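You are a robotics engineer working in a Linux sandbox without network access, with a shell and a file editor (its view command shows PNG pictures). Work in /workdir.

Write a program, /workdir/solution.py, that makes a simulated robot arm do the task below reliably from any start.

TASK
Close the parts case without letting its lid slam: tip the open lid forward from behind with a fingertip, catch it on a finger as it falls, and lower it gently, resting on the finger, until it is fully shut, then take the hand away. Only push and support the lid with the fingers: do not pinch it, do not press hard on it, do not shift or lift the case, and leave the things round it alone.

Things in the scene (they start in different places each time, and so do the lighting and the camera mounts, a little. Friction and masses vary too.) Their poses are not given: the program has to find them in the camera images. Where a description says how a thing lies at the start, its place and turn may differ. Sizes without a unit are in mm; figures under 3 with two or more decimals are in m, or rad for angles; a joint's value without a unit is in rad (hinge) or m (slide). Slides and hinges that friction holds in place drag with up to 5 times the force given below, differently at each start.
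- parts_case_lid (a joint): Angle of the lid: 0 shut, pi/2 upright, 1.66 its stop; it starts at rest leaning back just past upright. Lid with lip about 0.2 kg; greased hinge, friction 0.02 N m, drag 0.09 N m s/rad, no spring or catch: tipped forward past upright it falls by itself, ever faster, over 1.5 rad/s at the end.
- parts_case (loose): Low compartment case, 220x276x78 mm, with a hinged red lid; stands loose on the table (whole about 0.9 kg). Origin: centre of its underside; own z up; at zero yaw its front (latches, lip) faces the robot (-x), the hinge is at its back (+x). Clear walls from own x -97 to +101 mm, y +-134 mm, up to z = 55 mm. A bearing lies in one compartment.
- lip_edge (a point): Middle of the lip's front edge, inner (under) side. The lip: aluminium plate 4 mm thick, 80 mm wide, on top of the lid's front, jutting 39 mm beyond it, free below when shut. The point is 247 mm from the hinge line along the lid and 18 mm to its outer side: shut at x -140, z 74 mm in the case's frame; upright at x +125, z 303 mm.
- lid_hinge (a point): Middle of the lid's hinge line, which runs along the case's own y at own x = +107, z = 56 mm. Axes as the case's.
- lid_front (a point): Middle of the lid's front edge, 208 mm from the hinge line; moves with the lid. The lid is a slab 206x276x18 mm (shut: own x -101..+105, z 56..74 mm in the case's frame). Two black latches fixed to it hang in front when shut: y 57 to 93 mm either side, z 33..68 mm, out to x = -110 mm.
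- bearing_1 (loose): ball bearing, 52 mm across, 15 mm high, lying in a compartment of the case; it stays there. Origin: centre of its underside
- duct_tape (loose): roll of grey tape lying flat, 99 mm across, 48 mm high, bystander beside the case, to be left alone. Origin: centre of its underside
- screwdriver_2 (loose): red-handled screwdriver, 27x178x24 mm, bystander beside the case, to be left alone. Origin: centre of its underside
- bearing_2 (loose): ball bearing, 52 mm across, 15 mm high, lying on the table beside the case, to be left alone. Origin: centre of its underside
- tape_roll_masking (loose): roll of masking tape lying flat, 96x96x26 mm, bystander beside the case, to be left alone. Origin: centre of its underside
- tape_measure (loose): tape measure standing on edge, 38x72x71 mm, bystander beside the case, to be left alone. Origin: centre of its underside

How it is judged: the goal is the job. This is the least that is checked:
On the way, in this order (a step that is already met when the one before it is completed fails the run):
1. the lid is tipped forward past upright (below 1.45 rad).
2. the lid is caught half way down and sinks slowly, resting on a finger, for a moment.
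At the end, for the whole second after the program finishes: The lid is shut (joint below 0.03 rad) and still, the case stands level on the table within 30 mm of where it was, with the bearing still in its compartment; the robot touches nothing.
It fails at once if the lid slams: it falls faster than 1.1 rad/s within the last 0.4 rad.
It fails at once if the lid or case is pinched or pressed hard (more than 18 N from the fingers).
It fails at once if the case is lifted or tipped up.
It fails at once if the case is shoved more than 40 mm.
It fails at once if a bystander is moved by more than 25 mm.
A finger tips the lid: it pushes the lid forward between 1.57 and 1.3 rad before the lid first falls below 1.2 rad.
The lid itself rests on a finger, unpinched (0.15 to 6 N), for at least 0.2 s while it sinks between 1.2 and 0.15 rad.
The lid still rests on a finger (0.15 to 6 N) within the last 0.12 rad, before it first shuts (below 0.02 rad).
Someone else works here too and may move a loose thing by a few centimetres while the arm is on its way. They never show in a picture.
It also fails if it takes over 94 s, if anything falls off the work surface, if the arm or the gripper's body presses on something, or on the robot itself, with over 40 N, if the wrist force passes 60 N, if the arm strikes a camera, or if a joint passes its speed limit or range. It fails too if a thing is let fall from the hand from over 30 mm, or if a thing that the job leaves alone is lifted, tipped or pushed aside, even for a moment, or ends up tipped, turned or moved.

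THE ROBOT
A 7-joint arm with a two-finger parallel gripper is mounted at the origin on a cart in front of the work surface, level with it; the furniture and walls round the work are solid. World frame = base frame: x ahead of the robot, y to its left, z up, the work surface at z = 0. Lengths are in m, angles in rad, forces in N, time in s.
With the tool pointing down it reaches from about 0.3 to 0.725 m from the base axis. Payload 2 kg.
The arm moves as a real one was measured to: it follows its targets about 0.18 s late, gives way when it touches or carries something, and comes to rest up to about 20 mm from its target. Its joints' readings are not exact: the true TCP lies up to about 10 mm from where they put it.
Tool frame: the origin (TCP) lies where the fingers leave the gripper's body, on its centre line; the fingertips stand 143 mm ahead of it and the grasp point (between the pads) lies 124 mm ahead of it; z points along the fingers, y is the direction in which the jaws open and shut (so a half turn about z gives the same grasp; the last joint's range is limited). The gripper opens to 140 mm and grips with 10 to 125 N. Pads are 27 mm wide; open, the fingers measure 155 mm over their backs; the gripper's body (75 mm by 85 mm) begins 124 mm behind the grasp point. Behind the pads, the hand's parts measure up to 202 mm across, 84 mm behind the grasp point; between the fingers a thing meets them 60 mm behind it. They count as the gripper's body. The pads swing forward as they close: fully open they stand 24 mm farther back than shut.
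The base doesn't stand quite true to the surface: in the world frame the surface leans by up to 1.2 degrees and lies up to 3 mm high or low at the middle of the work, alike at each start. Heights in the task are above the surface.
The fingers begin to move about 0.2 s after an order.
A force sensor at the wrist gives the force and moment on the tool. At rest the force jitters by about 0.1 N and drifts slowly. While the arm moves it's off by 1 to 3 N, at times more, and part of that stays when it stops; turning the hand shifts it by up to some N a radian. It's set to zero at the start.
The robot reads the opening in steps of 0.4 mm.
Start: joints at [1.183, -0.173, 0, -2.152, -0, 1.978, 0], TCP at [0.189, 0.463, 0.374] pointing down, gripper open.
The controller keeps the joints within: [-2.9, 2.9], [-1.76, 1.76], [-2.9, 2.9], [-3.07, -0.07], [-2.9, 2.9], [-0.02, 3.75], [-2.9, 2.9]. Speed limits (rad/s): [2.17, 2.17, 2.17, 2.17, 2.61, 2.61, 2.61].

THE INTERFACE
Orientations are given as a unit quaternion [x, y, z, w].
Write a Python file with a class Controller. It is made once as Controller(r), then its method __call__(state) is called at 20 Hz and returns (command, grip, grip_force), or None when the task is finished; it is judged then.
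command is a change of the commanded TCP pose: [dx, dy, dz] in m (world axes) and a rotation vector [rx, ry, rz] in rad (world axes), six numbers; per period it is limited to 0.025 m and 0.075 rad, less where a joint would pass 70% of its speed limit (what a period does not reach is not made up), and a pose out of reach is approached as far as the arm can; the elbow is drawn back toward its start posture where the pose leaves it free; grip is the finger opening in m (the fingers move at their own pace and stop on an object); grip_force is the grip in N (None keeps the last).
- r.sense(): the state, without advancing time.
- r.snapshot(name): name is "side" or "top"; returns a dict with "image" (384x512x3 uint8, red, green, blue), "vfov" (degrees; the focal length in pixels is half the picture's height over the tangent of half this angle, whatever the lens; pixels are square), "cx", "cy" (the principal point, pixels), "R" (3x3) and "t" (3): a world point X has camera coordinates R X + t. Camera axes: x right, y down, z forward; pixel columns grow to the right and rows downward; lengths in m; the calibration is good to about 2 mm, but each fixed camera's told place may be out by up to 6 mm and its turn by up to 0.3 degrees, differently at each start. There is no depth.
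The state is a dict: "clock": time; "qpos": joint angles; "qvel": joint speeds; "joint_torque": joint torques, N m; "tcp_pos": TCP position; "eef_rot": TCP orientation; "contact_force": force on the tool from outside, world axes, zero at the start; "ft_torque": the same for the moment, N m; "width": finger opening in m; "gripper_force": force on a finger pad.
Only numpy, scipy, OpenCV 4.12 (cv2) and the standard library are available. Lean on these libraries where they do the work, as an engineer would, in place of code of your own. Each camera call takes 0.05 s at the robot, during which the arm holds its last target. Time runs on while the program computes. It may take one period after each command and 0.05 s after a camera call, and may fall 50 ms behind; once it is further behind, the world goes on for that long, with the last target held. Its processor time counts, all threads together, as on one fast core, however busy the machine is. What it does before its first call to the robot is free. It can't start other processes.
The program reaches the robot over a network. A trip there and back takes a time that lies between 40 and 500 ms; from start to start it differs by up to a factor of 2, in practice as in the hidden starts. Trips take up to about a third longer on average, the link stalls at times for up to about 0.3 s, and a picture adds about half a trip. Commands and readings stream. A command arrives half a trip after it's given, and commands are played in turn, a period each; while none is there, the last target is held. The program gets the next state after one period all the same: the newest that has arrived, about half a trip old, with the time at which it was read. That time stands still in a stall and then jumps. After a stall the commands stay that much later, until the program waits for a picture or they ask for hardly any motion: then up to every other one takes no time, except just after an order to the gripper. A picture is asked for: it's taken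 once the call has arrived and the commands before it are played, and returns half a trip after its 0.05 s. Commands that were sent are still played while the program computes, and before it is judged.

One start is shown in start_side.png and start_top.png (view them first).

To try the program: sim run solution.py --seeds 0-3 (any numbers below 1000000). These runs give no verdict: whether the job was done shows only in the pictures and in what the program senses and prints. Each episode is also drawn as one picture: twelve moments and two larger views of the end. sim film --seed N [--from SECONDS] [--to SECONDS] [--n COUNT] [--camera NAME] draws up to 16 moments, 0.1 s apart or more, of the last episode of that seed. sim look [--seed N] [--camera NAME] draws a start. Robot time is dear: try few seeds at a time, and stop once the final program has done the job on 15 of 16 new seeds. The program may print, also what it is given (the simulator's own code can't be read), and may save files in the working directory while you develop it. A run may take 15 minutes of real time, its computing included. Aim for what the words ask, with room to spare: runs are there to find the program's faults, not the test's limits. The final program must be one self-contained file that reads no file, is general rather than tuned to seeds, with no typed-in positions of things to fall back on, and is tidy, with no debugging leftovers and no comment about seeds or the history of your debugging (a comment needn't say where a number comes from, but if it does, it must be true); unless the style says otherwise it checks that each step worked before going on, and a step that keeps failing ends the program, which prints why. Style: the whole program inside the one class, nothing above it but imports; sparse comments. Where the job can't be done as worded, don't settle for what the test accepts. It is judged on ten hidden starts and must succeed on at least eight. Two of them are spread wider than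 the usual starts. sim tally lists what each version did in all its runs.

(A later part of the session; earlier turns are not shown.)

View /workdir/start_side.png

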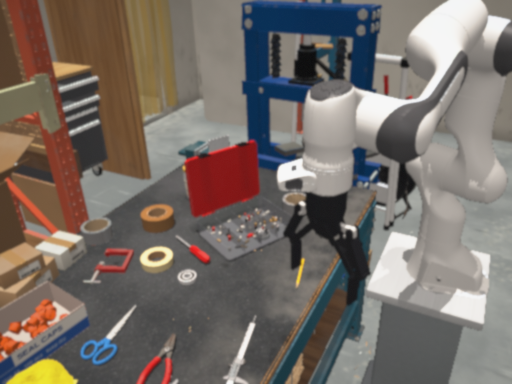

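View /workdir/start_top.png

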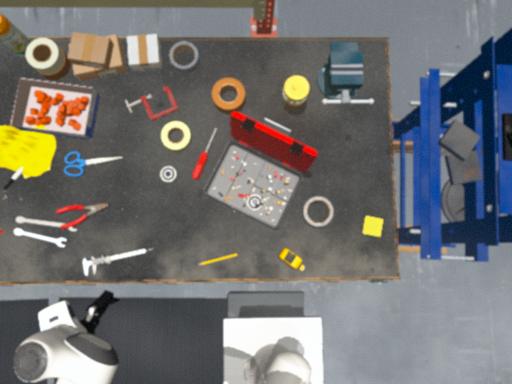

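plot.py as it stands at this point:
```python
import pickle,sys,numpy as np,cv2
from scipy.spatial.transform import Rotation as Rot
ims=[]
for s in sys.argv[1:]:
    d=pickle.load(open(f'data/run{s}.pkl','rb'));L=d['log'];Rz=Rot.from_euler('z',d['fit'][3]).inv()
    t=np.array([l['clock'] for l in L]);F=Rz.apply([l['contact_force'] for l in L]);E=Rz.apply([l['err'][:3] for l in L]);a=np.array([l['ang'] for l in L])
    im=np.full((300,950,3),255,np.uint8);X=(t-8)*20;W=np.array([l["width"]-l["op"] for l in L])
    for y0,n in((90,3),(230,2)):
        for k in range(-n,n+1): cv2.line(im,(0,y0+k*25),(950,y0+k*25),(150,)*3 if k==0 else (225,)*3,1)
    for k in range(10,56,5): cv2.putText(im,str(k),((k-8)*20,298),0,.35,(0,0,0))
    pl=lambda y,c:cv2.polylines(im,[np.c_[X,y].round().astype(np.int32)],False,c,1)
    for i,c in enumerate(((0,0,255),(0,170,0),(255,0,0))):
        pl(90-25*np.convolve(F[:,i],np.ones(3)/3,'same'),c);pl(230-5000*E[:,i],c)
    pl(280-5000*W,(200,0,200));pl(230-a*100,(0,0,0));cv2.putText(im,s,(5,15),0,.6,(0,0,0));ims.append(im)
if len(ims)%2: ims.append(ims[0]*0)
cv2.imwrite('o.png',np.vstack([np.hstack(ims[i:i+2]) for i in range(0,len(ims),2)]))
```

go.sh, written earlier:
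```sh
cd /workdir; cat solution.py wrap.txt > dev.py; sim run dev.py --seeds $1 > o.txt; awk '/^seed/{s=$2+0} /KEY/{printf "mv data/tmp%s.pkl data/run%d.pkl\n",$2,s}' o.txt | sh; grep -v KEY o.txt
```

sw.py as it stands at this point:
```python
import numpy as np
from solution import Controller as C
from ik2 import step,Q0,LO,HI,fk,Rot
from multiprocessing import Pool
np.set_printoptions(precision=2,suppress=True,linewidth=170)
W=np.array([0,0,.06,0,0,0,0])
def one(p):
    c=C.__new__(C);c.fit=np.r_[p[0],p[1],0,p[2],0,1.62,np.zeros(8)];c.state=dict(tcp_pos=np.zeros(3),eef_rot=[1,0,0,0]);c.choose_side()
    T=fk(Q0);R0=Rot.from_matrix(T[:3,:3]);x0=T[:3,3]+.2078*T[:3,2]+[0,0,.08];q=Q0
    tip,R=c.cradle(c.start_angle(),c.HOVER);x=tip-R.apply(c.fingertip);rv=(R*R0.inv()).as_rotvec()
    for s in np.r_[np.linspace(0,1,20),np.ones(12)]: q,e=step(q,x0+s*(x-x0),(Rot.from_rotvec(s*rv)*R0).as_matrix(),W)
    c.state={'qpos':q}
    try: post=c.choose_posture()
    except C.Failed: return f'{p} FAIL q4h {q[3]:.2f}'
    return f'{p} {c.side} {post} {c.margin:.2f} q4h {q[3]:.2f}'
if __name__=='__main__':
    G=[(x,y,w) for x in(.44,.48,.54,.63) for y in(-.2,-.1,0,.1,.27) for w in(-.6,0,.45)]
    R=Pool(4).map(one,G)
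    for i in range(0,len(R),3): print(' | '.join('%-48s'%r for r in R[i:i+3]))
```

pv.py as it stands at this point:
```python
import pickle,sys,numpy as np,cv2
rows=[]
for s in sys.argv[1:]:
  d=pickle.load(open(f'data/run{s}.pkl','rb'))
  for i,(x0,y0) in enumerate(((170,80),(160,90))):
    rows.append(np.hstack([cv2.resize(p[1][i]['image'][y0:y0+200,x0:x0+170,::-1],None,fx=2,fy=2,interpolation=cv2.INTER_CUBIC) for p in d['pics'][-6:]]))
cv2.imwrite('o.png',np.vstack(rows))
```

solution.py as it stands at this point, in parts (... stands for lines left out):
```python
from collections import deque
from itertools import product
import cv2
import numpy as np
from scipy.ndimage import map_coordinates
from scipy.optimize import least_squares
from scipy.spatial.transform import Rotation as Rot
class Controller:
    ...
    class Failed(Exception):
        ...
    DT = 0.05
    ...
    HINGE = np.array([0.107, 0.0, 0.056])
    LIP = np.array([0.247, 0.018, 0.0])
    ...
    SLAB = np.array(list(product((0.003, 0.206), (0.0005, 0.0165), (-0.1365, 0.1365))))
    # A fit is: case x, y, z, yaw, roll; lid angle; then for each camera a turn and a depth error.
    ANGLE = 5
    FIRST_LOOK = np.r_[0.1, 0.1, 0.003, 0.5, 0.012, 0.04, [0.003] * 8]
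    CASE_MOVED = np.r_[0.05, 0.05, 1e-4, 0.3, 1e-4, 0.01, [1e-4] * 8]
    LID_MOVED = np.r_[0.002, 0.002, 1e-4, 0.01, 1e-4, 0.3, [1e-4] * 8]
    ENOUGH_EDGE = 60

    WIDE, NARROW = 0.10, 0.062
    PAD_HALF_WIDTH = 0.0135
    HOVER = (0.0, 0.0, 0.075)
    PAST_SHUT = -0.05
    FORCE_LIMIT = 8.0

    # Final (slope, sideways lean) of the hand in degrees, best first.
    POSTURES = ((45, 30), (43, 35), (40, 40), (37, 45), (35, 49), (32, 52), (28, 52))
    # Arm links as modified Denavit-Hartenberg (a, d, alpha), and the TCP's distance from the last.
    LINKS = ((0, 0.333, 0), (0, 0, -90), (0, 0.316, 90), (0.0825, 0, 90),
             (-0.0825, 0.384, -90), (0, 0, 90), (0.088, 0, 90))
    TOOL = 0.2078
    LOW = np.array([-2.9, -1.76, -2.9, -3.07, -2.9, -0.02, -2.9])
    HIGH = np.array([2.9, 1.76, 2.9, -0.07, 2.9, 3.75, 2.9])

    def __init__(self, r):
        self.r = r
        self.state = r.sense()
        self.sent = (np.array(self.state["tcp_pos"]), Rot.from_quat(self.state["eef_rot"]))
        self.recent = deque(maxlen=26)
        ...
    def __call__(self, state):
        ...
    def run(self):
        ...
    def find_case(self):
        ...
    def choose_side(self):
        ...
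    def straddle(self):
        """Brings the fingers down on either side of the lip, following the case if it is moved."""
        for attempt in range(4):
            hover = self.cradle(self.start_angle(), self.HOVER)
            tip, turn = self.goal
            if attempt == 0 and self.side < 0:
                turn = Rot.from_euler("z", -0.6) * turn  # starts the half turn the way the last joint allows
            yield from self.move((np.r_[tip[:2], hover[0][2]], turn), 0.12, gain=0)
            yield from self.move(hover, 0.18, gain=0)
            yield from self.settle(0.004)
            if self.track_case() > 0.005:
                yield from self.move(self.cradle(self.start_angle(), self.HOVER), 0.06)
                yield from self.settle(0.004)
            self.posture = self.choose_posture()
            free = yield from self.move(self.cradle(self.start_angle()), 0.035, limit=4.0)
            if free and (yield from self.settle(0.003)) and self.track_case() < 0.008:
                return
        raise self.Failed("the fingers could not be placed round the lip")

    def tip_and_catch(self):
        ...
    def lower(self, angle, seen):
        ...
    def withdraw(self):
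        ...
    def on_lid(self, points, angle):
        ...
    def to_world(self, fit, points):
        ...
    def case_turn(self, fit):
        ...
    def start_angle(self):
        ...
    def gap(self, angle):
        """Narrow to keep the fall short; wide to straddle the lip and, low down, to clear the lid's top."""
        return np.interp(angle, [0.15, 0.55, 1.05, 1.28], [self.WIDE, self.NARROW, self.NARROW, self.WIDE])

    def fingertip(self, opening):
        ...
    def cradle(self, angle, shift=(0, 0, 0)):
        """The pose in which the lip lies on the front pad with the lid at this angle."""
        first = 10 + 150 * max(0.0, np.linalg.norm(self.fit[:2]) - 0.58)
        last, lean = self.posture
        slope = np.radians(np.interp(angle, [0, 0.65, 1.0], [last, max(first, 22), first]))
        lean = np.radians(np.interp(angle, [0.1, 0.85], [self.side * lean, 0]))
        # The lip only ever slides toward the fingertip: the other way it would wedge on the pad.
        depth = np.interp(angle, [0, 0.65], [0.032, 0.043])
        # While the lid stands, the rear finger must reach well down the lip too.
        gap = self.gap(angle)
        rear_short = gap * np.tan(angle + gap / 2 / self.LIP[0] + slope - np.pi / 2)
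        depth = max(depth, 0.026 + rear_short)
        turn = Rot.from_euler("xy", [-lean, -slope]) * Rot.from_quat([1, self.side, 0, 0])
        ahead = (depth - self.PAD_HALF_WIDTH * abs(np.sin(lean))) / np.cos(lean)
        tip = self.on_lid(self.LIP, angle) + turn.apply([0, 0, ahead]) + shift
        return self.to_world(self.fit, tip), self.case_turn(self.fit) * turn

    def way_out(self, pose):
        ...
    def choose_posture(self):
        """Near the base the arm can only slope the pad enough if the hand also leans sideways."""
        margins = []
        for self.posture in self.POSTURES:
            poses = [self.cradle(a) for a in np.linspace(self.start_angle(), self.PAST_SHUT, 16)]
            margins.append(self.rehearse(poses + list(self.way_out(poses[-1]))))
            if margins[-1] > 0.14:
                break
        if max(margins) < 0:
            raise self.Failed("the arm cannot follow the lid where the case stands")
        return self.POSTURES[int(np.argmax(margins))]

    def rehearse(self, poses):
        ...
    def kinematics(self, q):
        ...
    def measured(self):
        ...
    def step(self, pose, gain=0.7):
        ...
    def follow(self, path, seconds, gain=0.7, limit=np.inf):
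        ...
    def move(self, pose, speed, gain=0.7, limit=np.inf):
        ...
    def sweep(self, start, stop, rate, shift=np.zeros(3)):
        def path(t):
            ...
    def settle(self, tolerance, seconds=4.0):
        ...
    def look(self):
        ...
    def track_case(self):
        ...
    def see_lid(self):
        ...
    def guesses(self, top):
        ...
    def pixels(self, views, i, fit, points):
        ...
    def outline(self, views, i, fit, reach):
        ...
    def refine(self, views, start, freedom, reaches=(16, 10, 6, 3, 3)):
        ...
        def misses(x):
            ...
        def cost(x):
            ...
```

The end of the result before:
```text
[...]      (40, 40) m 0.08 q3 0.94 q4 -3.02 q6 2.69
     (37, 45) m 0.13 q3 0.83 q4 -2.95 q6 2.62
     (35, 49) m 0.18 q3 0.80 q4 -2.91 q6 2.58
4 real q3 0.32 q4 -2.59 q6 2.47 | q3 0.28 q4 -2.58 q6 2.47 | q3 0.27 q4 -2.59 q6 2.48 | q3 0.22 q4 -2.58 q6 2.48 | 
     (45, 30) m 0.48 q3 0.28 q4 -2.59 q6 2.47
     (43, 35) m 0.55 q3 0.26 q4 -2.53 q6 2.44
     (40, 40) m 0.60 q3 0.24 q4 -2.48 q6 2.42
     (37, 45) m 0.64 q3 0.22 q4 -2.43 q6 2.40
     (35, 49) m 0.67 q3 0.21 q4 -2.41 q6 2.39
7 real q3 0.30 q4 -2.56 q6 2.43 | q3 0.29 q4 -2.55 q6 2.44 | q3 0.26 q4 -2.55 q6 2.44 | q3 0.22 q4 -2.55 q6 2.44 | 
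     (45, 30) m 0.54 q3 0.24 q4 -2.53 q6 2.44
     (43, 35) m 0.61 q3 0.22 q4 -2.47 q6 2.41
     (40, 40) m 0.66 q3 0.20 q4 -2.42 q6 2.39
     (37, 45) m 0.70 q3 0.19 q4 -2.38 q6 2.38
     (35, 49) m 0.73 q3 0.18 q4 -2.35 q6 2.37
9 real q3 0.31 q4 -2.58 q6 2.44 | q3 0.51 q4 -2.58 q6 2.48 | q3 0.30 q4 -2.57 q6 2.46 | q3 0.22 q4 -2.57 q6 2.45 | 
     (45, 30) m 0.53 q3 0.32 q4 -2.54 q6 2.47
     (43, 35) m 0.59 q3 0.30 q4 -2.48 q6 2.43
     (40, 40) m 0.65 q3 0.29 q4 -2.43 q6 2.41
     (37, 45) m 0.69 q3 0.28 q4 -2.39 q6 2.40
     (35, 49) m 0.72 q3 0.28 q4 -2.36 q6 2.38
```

```bash
cd /workdir; python - <<'E'
s=open('solution.py').read()
def R(a,b):
    global s
    assert s.count(a)==1,a
    s=s.replace(a,b)
R('WIDE, NARROW = 0.10, 0.062','WIDE, NARROW = 0.11, 0.062')
R('[0.15, 0.55, 1.05, 1.28]','[0.12, 0.55, 1.0, 1.24]')
R('PAST_SHUT = -0.05','PAST_SHUT = -0.06')
R('FORCE_LIMIT = 8.0','FORCE_LIMIT = 11.0');R('limit=4.0','limit=5.0')
R('maxlen=26','maxlen=32')
R('''    LOW = np''','''    # Joint ranges; joint 6 stops short of a straight wrist, where the elbow would swing wide.
    LOW = np''')
R('2.9, 3.75, 2.9]','2.9, 2.85, 2.9]')
R('            self.posture = self.choose_posture()\n','            self.choose_posture()\n')
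R('''        for self.posture in self.POSTURES:
''','''        for posture in self.POSTURES:
            self.posture = posture
''')
R('        return self.POSTURES[int(np.argmax(margins))]','        self.posture = self.POSTURES[int(np.argmax(margins))]')
R('if max(margins) < 0:','if max(margins) < -0.05:')
open('solution.py','w').write(s)
s=open('wrap.txt').read()
R("'joint margin %.2f'%np.minimum(q-s.LOW,s.HIGH-q).min()","'q3 %.2f q4 %.2f q6 %.2f q7 %.2f'%(abs(q[300:,2]).max(),q[:,3].min(),q[:,5].max(),abs(q[:,6]).max())")
open('wrap.txt','w').write(s)
s=open('sw.py').read()
R("c.state=dict(tcp_pos=np.zeros(3),eef_rot=[1,0,0,0])","c.sent=(np.zeros(3),Rot.identity());c.opening=c.WIDE")
R("c.fingertip","c.fingertip(c.WIDE)");R("try: post=c.choose_posture()","ms=[];rh=c.rehearse;c.rehearse=lambda p:(ms.append(rh(p)),ms[-1])[1]\n    try: c.choose_posture();post=c.posture;c.margin=max(ms)")
R("    for s in np.r_","    if c.side<0: R0=Rot.from_euler('z',-.6)*R0;rv=(R*R0.inv()).as_rotvec()\n    for s in np.r_")
R("(-.2,-.1,0,.1,.27)","(-.2,-.1,-.02,.1,.27)")
open('sw.py','w').write(s)
E
OMP_NUM_THREADS=1 python sw.py; time sh go.sh 100-107 | grep -v -e drawn -e printed: | sed 's/peaks (.*limit)://'; python plot.py 100 101 102 103 104 105 106 107
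```

View /workdir/o.png

```text
(0.44, -0.2, -0.6) 1 (43, 35) 0.21 q4h -1.84     | (0.44, -0.2, 0) -1 (45, 30) 0.33 q4h -1.85       | (0.44, -0.2, 0.45) -1 (45, 30) 0.61 q4h -1.89   
(0.44, -0.1, -0.6) 1 (45, 30) 0.22 q4h -1.95     | (0.44, -0.1, 0) -1 (40, 40) 0.19 q4h -1.95       | (0.44, -0.1, 0.45) -1 (45, 30) 0.43 q4h -1.98   
(0.44, -0.02, -0.6) 1 (45, 30) 0.33 q4h -2.00    | (0.44, -0.02, 0) -1 (32, 52) 0.15 q4h -1.98      | (0.44, -0.02, 0.45) -1 (45, 30) 0.27 q4h -2.00  
(0.44, 0.1, -0.6) 1 (45, 30) 0.53 q4h -1.99      | (0.44, 0.1, 0) 1 (43, 35) 0.15 q4h -1.95         | (0.44, 0.1, 0.45) -1 (40, 40) 0.20 q4h -1.95    
(0.44, 0.27, -0.6) 1 (45, 30) 0.72 q4h -1.81     | (0.44, 0.27, 0) 1 (45, 30) 0.52 q4h -1.74        | (0.44, 0.27, 0.45) 1 (45, 30) 0.16 q4h -1.71    
(0.48, -0.2, -0.6) 1 (45, 30) 0.26 q4h -1.70     | (0.48, -0.2, 0) -1 (45, 30) 0.41 q4h -1.71       | (0.48, -0.2, 0.45) -1 (45, 30) 0.61 q4h -1.76   
(0.48, -0.1, -0.6) 1 (45, 30) 0.34 q4h -1.82     | (0.48, -0.1, 0) -1 (45, 30) 0.16 q4h -1.81       | (0.48, -0.1, 0.45) -1 (45, 30) 0.53 q4h -1.85   
(0.48, -0.02, -0.6) 1 (45, 30) 0.44 q4h -1.87    | (0.48, -0.02, 0) -1 (37, 45) 0.19 q4h -1.85      | (0.48, -0.02, 0.45) -1 (45, 30) 0.38 q4h -1.87  
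(0.48, 0.1, -0.6) 1 (45, 30) 0.61 q4h -1.86      | (0.48, 0.1, 0) 1 (45, 30) 0.18 q4h -1.81         | (0.48, 0.1, 0.45) -1 (45, 30) 0.20 q4h -1.82    
(0.48, 0.27, -0.6) 1 (45, 30) 0.72 q4h -1.68     | (0.48, 0.27, 0) 1 (45, 30) 0.50 q4h -1.59        | (0.48, 0.27, 0.45) 1 (43, 35) 0.21 q4h -1.56    
(0.54, -0.2, -0.6) 1 (45, 30) 0.34 q4h -1.45     | (0.54, -0.2, 0) -1 (45, 30) 0.40 q4h -1.45       | (0.54, -0.2, 0.45) -1 (45, 30) 0.62 q4h -1.51   
(0.54, -0.1, -0.6) 1 (45, 30) 0.46 q4h -1.59     | (0.54, -0.1, 0) -1 (45, 30) 0.24 q4h -1.57       | (0.54, -0.1, 0.45) -1 (45, 30) 0.55 q4h -1.61   
(0.54, -0.02, -0.6) 1 (45, 30) 0.53 q4h -1.64    | (0.54, -0.02, 0) -1 (43, 35) 0.14 q4h -1.61      | (0.54, -0.02, 0.45) -1 (45, 30) 0.47 q4h -1.63  
(0.54, 0.1, -0.6) 1 (45, 30) 0.61 q4h -1.63      | (0.54, 0.1, 0) 1 (45, 30) 0.27 q4h -1.57         | (0.54, 0.1, 0.45) -1 (45, 30) 0.32 q4h -1.58    
(0.54, 0.27, -0.6) 1 (45, 30) 0.72 q4h -1.49     | (0.54, 0.27, 0) 1 (45, 30) 0.49 q4h -1.43        | (0.54, 0.27, 0.45) 1 (43, 35) 0.19 q4h -1.41    
(0.63, -0.2, -0.6) 1 (45, 30) 0.38 q4h -1.37     | (0.63, -0.2, 0) -1 (45, 30) 0.39 q4h -1.37       | (0.63, -0.2, 0.45) -1 (45, 30) 0.59 q4h -1.36   
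(0.63, -0.1, -0.6) 1 (45, 30) 0.46 q4h -1.40     | (0.63, -0.1, 0) -1 (45, 30) 0.27 q4h -1.39       | (0.63, -0.1, 0.45) -1 (45, 30) 0.52 q4h -1.40   
(0.63, -0.02, -0.6) 1 (45, 30) 0.51 q4h -1.41    | (0.63, -0.02, 0) -1 (45, 30) 0.15 q4h -1.40      | (0.63, -0.02, 0.45) -1 (45, 30) 0.48 q4h -1.40  
(0.63, 0.1, -0.6) 1 (45, 30) 0.58 q4h -1.41      | (0.63, 0.1, 0) 1 (45, 30) 0.27 q4h -1.40         | (0.63, 0.1, 0.45) -1 (45, 30) 0.38 q4h -1.39    
(0.63, 0.27, -0.6) 1 (45, 30) 0.66 q4h -1.30     | (0.63, 0.27, 0) 1 (45, 30) 0.36 q4h -1.34        | (0.63, 0.27, 0.45) -1 (45, 30) 0.14 q4h -1.34   
seed 100: ran (43.06 s, 1.02 s of it while the program computed)
   {'wrist_N': 1.27, 'joint_speed': 0.22}
    t=6.8 case [ 0.598  0.035 -0.001 -0.561  0.013  1.654] moved 0.2 mm
    t=11.0 case [ 0.598  0.034 -0.001 -0.559  0.013  1.654] moved 0.1 mm
    t=18.6 lid 0.814 (hand 0.82) n=118 shift [ 0.5  0.7 -0.6]
    t=18.6 lid 0.814 (hand 0.82) n=118 shift [ 0.4  0.7 -0.1]
    t=39.6 lid -0.014 (hand -0.06) n=134 shift [1.3 0.8 0.3]
    The lid is shut.
    side 1 (45, 30) q3 0.16 q4 -2.30 q6 2.31 q7 1.02
seed 101: ran (42.69 s, 1.09 s of it while the program computed)
   {'wrist_N': 2.16, 'joint_speed': 0.32}
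    t=8.8 case [ 0.576 -0.036  0.002  0.086  0.007  1.643] moved 0.8 mm
    t=12.8 case [ 0.576 -0.036  0.002  0.083  0.007  1.642] moved 1.0 mm
    t=20.0 lid 0.812 (hand 0.82) n=105 shift [-0.7  2.3 -3.2]
    t=20.0 lid 0.812 (hand 0.82) n=105 shift [-0.7  2.3 -3.2]
    t=39.6 lid -0.008 (hand -0.06) n=149 shift [ 3.3  1.  13.7]
    The lid is shut.
    side -1 (45, 30) q3 0.44 q4 -2.71 q6 2.62 q7 1.41
seed 102: ran (44.5 s, 1.07 s of it while the program computed)
   {'wrist_N': 1.88, 'joint_speed': 0.26}
    t=8.9 case [ 0.543  0.107  0.002 -0.138  0.008  1.643] moved 0.2 mm
    t=13.2 case [ 0.543  0.107  0.002 -0.138  0.008  1.644] moved 0.4 mm
    t=20.9 lid 0.818 (hand 0.82) n=108 shift [ 0.4  1.5 -6.9]
    t=20.9 lid 0.818 (hand 0.82) n=109 shift [ 0.5  1.5 -6.6]
    t=41.2 lid -0.008 (hand -0.06) n=155 shift [ 0.6  1.8 -4.2]
    The lid is shut.
    side 1 (45, 30) q3 0.40 q4 -2.66 q6 2.47 q7 1.29
seed 103: ran (44.28 s, 1.01 s of it while the program computed)
   {'wrist_N': 1.91, 'joint_speed': 0.26}
    t=8.6 case [ 0.566 -0.046 -0.001  0.284 -0.003  1.645] moved 0.5 mm
    t=13.4 case [ 0.566 -0.046 -0.001  0.284 -0.003  1.647] moved 0.7 mm
    t=20.9 lid 0.832 (hand 0.82) n=110 shift [0.9 0.9 2.4]
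    t=20.9 lid 0.832 (hand 0.82) n=111 shift [1.  1.  2.7]
    t=41.0 lid 0.031 (hand -0.06) n=133 shift [ 2.5  0.3 15.2]
    The lid is shut.
    side -1 (45, 30) q3 0.33 q4 -2.59 q6 2.44 q7 1.22
seed 104: ran (47.13 s, 1.27 s of it while the program computed)
   {'wrist_N': 1.73, 'joint_speed': 0.26}
    t=9.4 case [ 0.564  0.083  0.    -0.265  0.01   1.625] moved 0.2 mm
    t=14.5 case [ 0.564  0.083  0.    -0.265  0.01   1.625] moved 0.3 mm
    t=22.0 lid 0.785 (hand 0.82) n=111 shift [-0.1  0.4 -4.9]
    t=22.0 lid 0.785 (hand 0.82) n=111 shift [-0.2  0.4 -5.3]
    t=43.3 lid -0.015 (hand -0.06) n=150 shift [0.4 0.1 3. ]
    The lid is shut.
    side 1 (45, 30) q3 0.29 q4 -2.54 q6 2.41 q7 1.22
seed 105: ran (43.97 s, 1.1 s of it while the program computed)
   {'wrist_N': 1.33, 'joint_speed': 0.32}
    t=7.9 case [0.509 0.076 0.001 0.101 0.009 1.615] moved 1.3 mm
    t=12.6 case [0.51  0.075 0.001 0.099 0.009 1.611] moved 0.7 mm
    t=19.9 lid 0.822 (hand 0.82) n=98 shift [-0.8  2.1 -5.6]
    t=19.9 lid 0.822 (hand 0.82) n=98 shift [-0.7  2.  -5.3]
    t=40.5 lid 0.002 (hand -0.06) n=161 shift [-0.9  2.2 -6.2]
    The lid is shut.
    side 1 (43, 35) q3 1.12 q4 -2.93 q6 2.75 q7 1.54
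seed 106: ran (46.74 s, 1.38 s of it while the program computed)
   {'wrist_N': 2.02, 'joint_speed': 0.32}
    t=9.5 case [ 0.547 -0.009  0.001 -0.037  0.007  1.634] moved 2.0 mm
    t=15.4 case [ 0.546 -0.008  0.001 -0.036  0.007  1.634] moved 1.4 mm
    t=22.8 lid 0.820 (hand 0.82) n=92 shift [-0.5  0.7 -4.2]
    t=22.8 lid 0.820 (hand 0.82) n=91 shift [-0.6  0.7 -4.6]
    t=43.0 lid -0.013 (hand -0.06) n=155 shift [-1.1  1.  -2.5]
    The lid is shut.
    side 1 (43, 35) q3 0.91 q4 -2.85 q6 2.76 q7 1.58
seed 107: ran (48.69 s, 1.23 s of it while the program computed)
   {'wrist_N': 1.54, 'joint_speed': 0.32}
    t=9.6 case [ 0.556 -0.083 -0.001 -0.308  0.009  1.644] moved 1.2 mm
    t=16.2 case [ 0.556 -0.083 -0.001 -0.308  0.009  1.649] moved 0.8 mm
    t=24.0 lid 0.811 (hand 0.82) n=104 shift [  1.2   1.6 -10.5]
    t=24.0 lid 0.810 (hand 0.82) n=104 shift [  1.3   1.6 -10.4]
    t=44.8 lid -0.009 (hand -0.06) n=147 shift [ 1.6  1.6 -1.4]
    The lid is shut.
    side 1 (45, 30) q3 0.54 q4 -2.76 q6 2.65 q7 1.48
8 run

real	4m37.947s
user	0m0.100s
sys	0m0.079s
```

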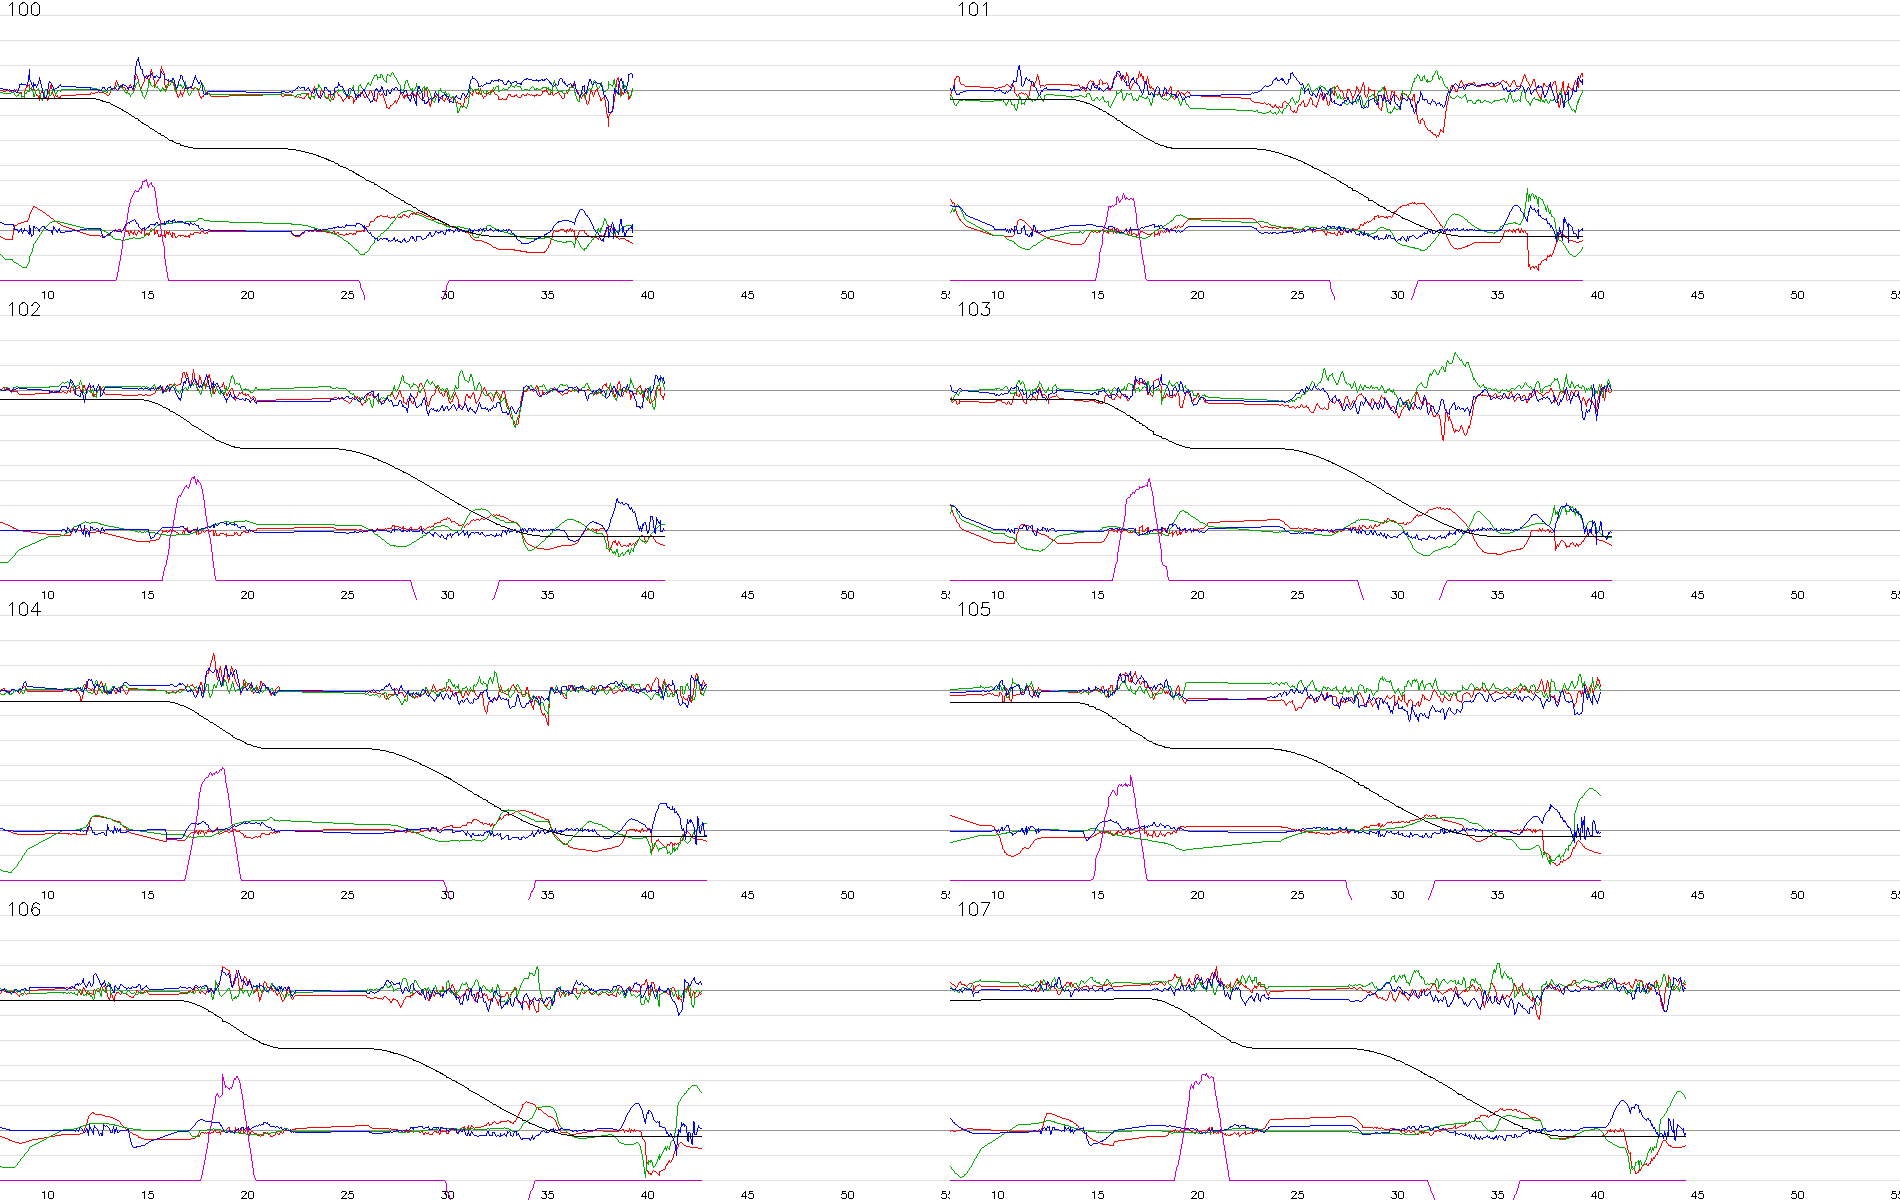

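```bash
cd /workdir; cat > by.py <<'E'
import pickle,sys,numpy as np,cv2
ims=[]
for s in sys.argv[1:]:
    P=pickle.load(open(f'data/run{s}.pkl','rb'))['pics']
    def g(k):
        a=cv2.cvtColor(P[k][1][0]['image'],cv2.COLOR_RGB2GRAY).astype(float);a*=80/np.median(a[50:270,:380])
        return cv2.resize(a[60:290,130:390],None,fx=1.8,fy=1.8,interpolation=cv2.INTER_CUBIC)
    im=np.clip(np.dstack([g(0),g(0),g(-1)]),0,255).astype(np.uint8).copy();cv2.putText(im,s,(5,20),0,.7,(0,255,0));ims.append(im)
cv2.imwrite('o.png',np.vstack([np.hstack(ims[i:i+4]) for i in range(0,len(ims),4)]))
E
python by.py 100 101 102 103 104 105 106 107; sim film --seed 103 --from 32 --to 36.5 --n 4 --camera side
```

View /workdir/o.png

```text
picture: /workdir/pics/part_1_103.png
```

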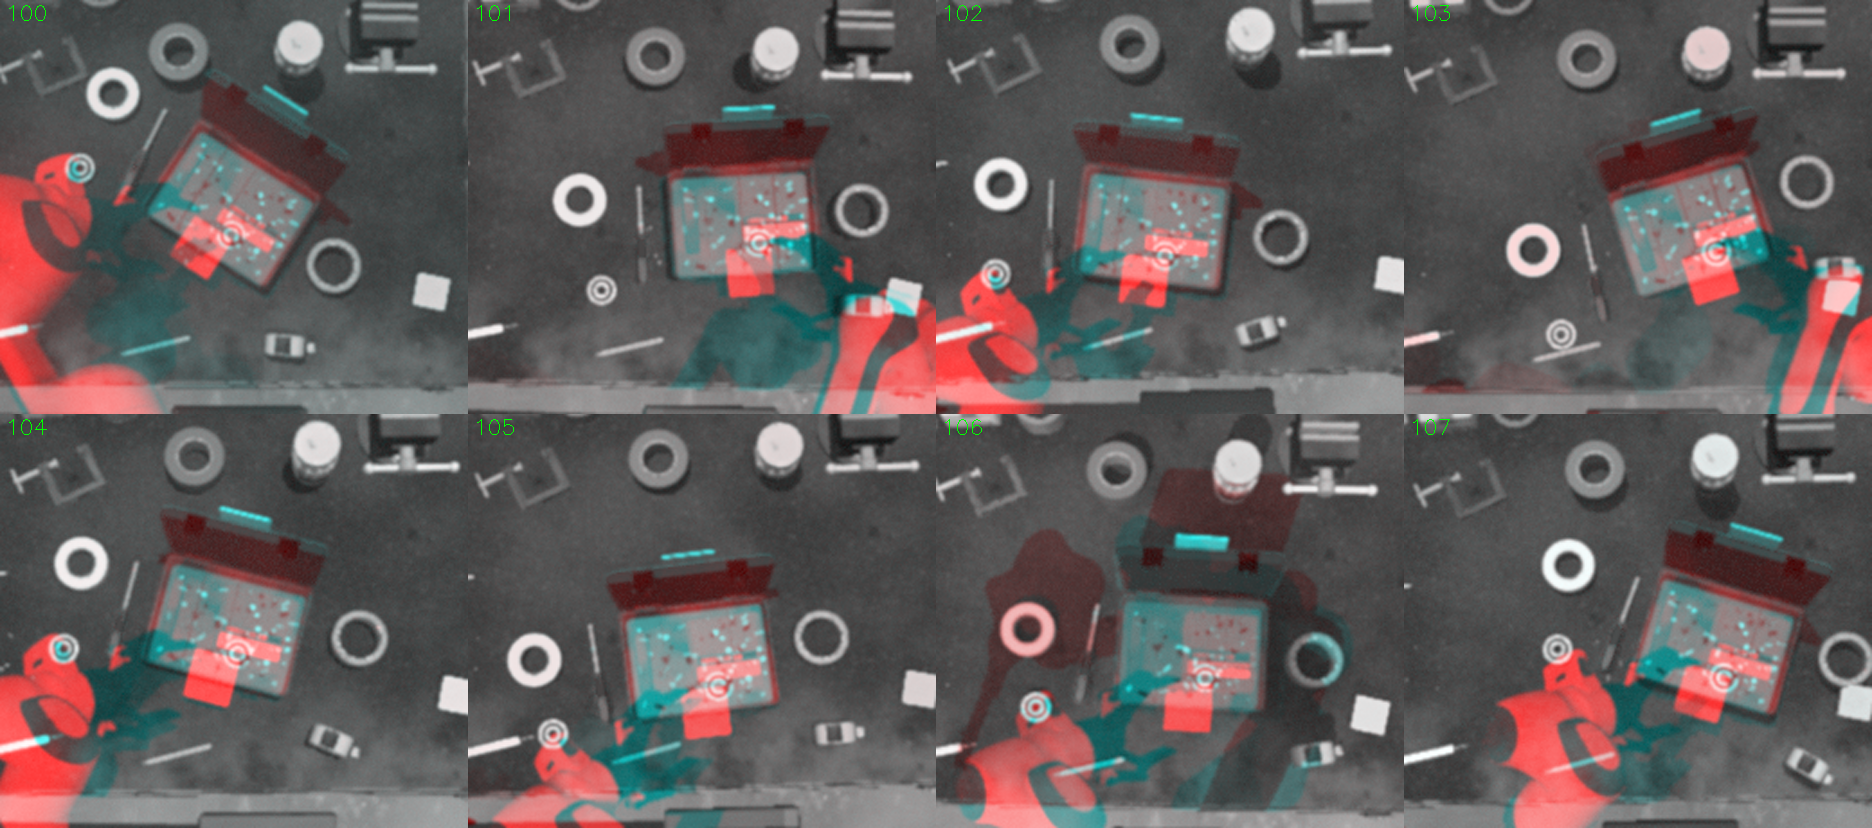

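View /workdir/pics/part_1_103.png

```bash
cd /workdir; cat > sv.py <<'E'
import pickle,sys,numpy as np,cv2
ims=[]
for s in sys.argv[1:]:
    P=pickle.load(open(f'data/run{s}.pkl','rb'))['pics']
    ims.append(np.vstack([cv2.resize(P[k][1][1]['image'][150:290,200:380,::-1],None,fx=3.5,fy=3.5,interpolation=cv2.INTER_CUBIC) for k in(2,-1)]))
cv2.imwrite('o.png',np.hstack(ims))
E
python sv.py 101 103 9
```

View /workdir/o.png

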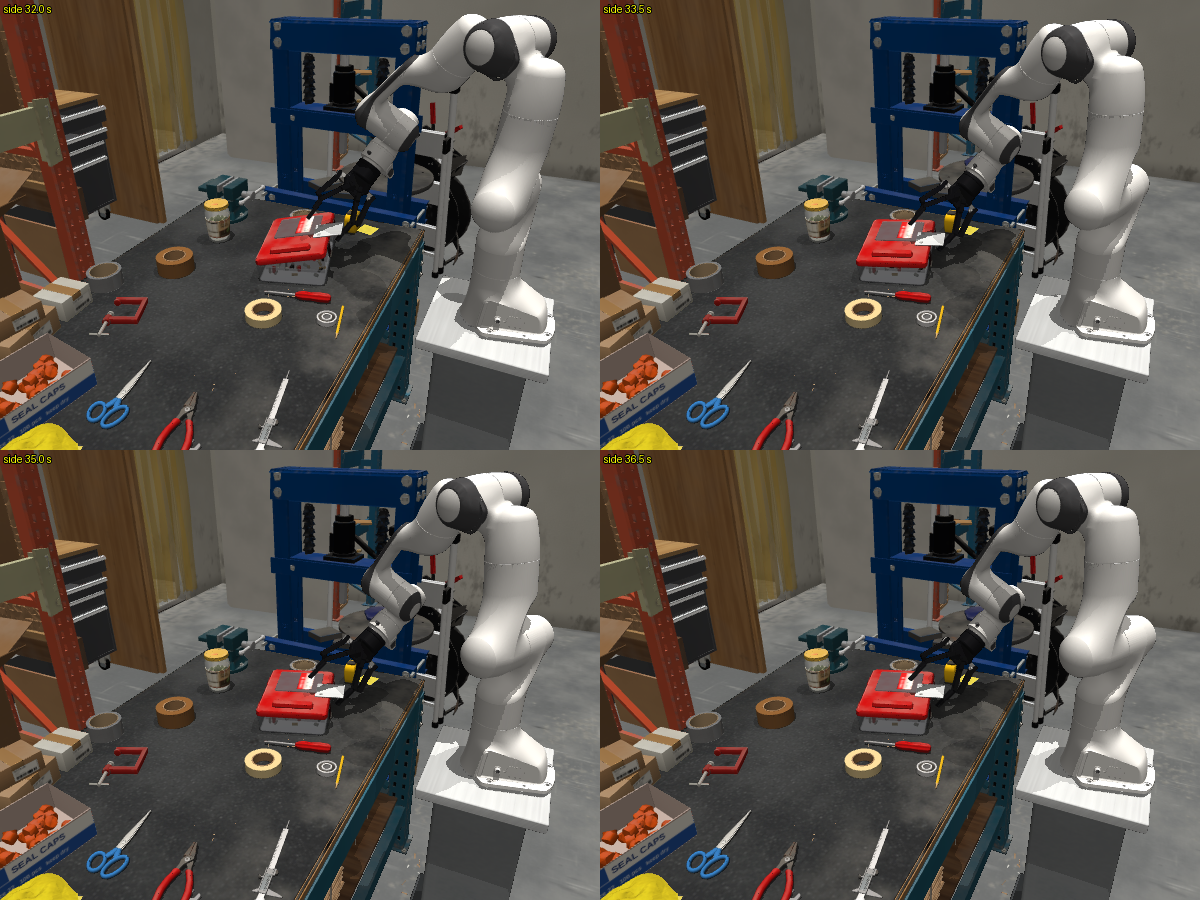

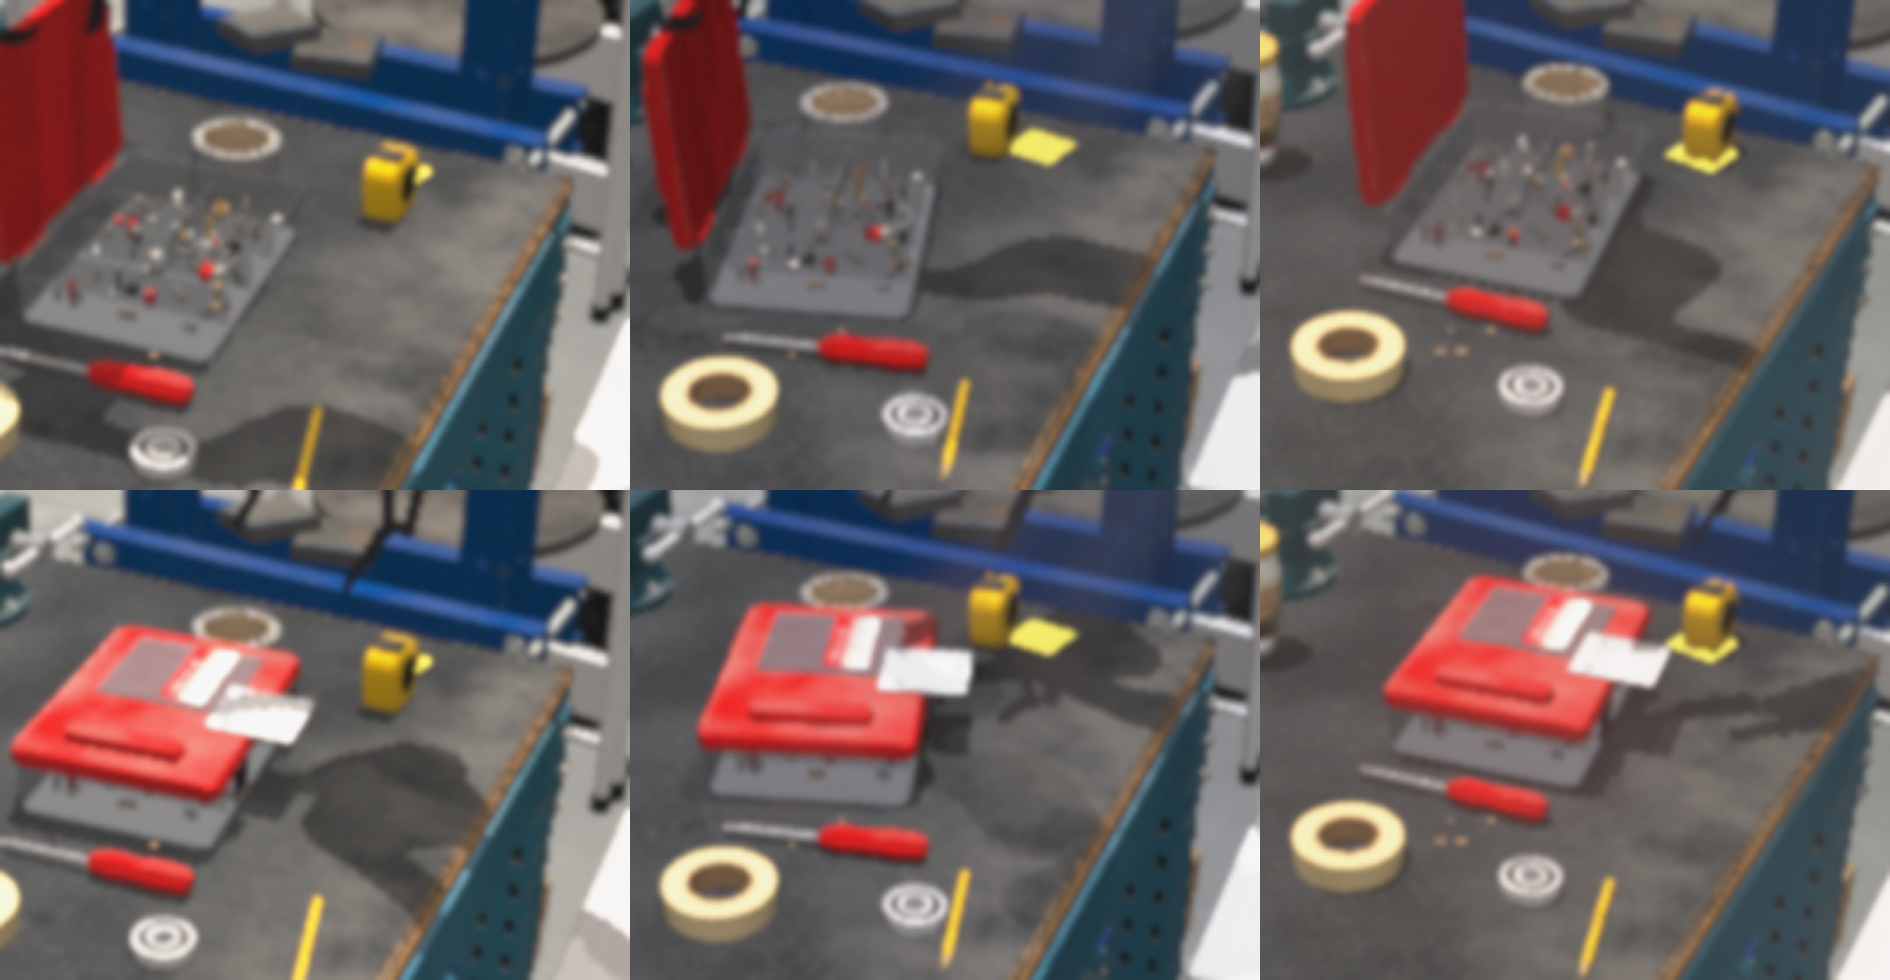

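```bash
cd /workdir; python - <<'E'
s=open('solution.py').read()
a='depth = np.interp(angle, [0, 0.65], [0.032, 0.043])'
assert a in s
s=s.replace(a,'depth = np.interp(angle, [-0.02, 0.2, 0.65], [0.031, 0.040, 0.044])')
s=s.replace("# The lip only ever slides toward the fingertip: the other way it would wedge on the pad.","# The lip is made to slide toward the fingertip: the other way it would wedge on the pad.")
open('solution.py','w').write(s)
E
cp wrap.txt wrap0.txt; cat >> wrap.txt <<'E'
    def find_case(s):
        super().find_case(); s.fit=s.fit+np.r_[-.03,-.033,0,.12,np.zeros(10)]
E
sh go.sh 101,103 | grep -v -e drawn -e printed: | sed 's/peaks (.*limit)://'; mv wrap0.txt wrap.txt; python plot.py 101 103
```

View /workdir/o.png

```text
seed 101: ran (44.87 s, 1.02 s of it while the program computed)
   {'wrist_N': 1.9, 'joint_speed': 0.32}
    t=8.6 case [ 0.575 -0.035  0.002  0.087  0.007  1.642] moved 36.0 mm
    t=15.1 case [ 0.576 -0.036  0.002  0.083  0.007  1.642] moved 1.8 mm
    t=22.2 lid 0.814 (hand 0.82) n=105 shift [-0.6  2.2 -2.3]
    t=22.2 lid 0.815 (hand 0.82) n=104 shift [-0.7  2.2 -2.5]
    t=41.9 lid -0.009 (hand -0.06) n=149 shift [ 2.5  0.5 17.3]
    The lid is shut.
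    side -1 (45, 30) q3 0.43 q4 -2.70 q6 2.63 q7 1.42
seed 103: ran (46.77 s, 0.93 s of it while the program computed)
   {'wrist_N': 1.98, 'joint_speed': 0.26}
    t=8.4 case [ 0.566 -0.045 -0.001  0.285 -0.003  1.643] moved 39.8 mm
    t=16.2 case [ 0.566 -0.046 -0.001  0.284 -0.003  1.646] moved 1.0 mm
    t=23.6 lid 0.831 (hand 0.82) n=110 shift [1.2 0.5 2.1]
    t=23.6 lid 0.831 (hand 0.82) n=111 shift [1.2 0.5 1.9]
    t=43.5 lid 0.028 (hand -0.06) n=133 shift [0.3 1.  1.7]
    The lid is shut.
    side -1 (45, 30) q3 0.32 q4 -2.59 q6 2.44 q7 1.23
2 run
```

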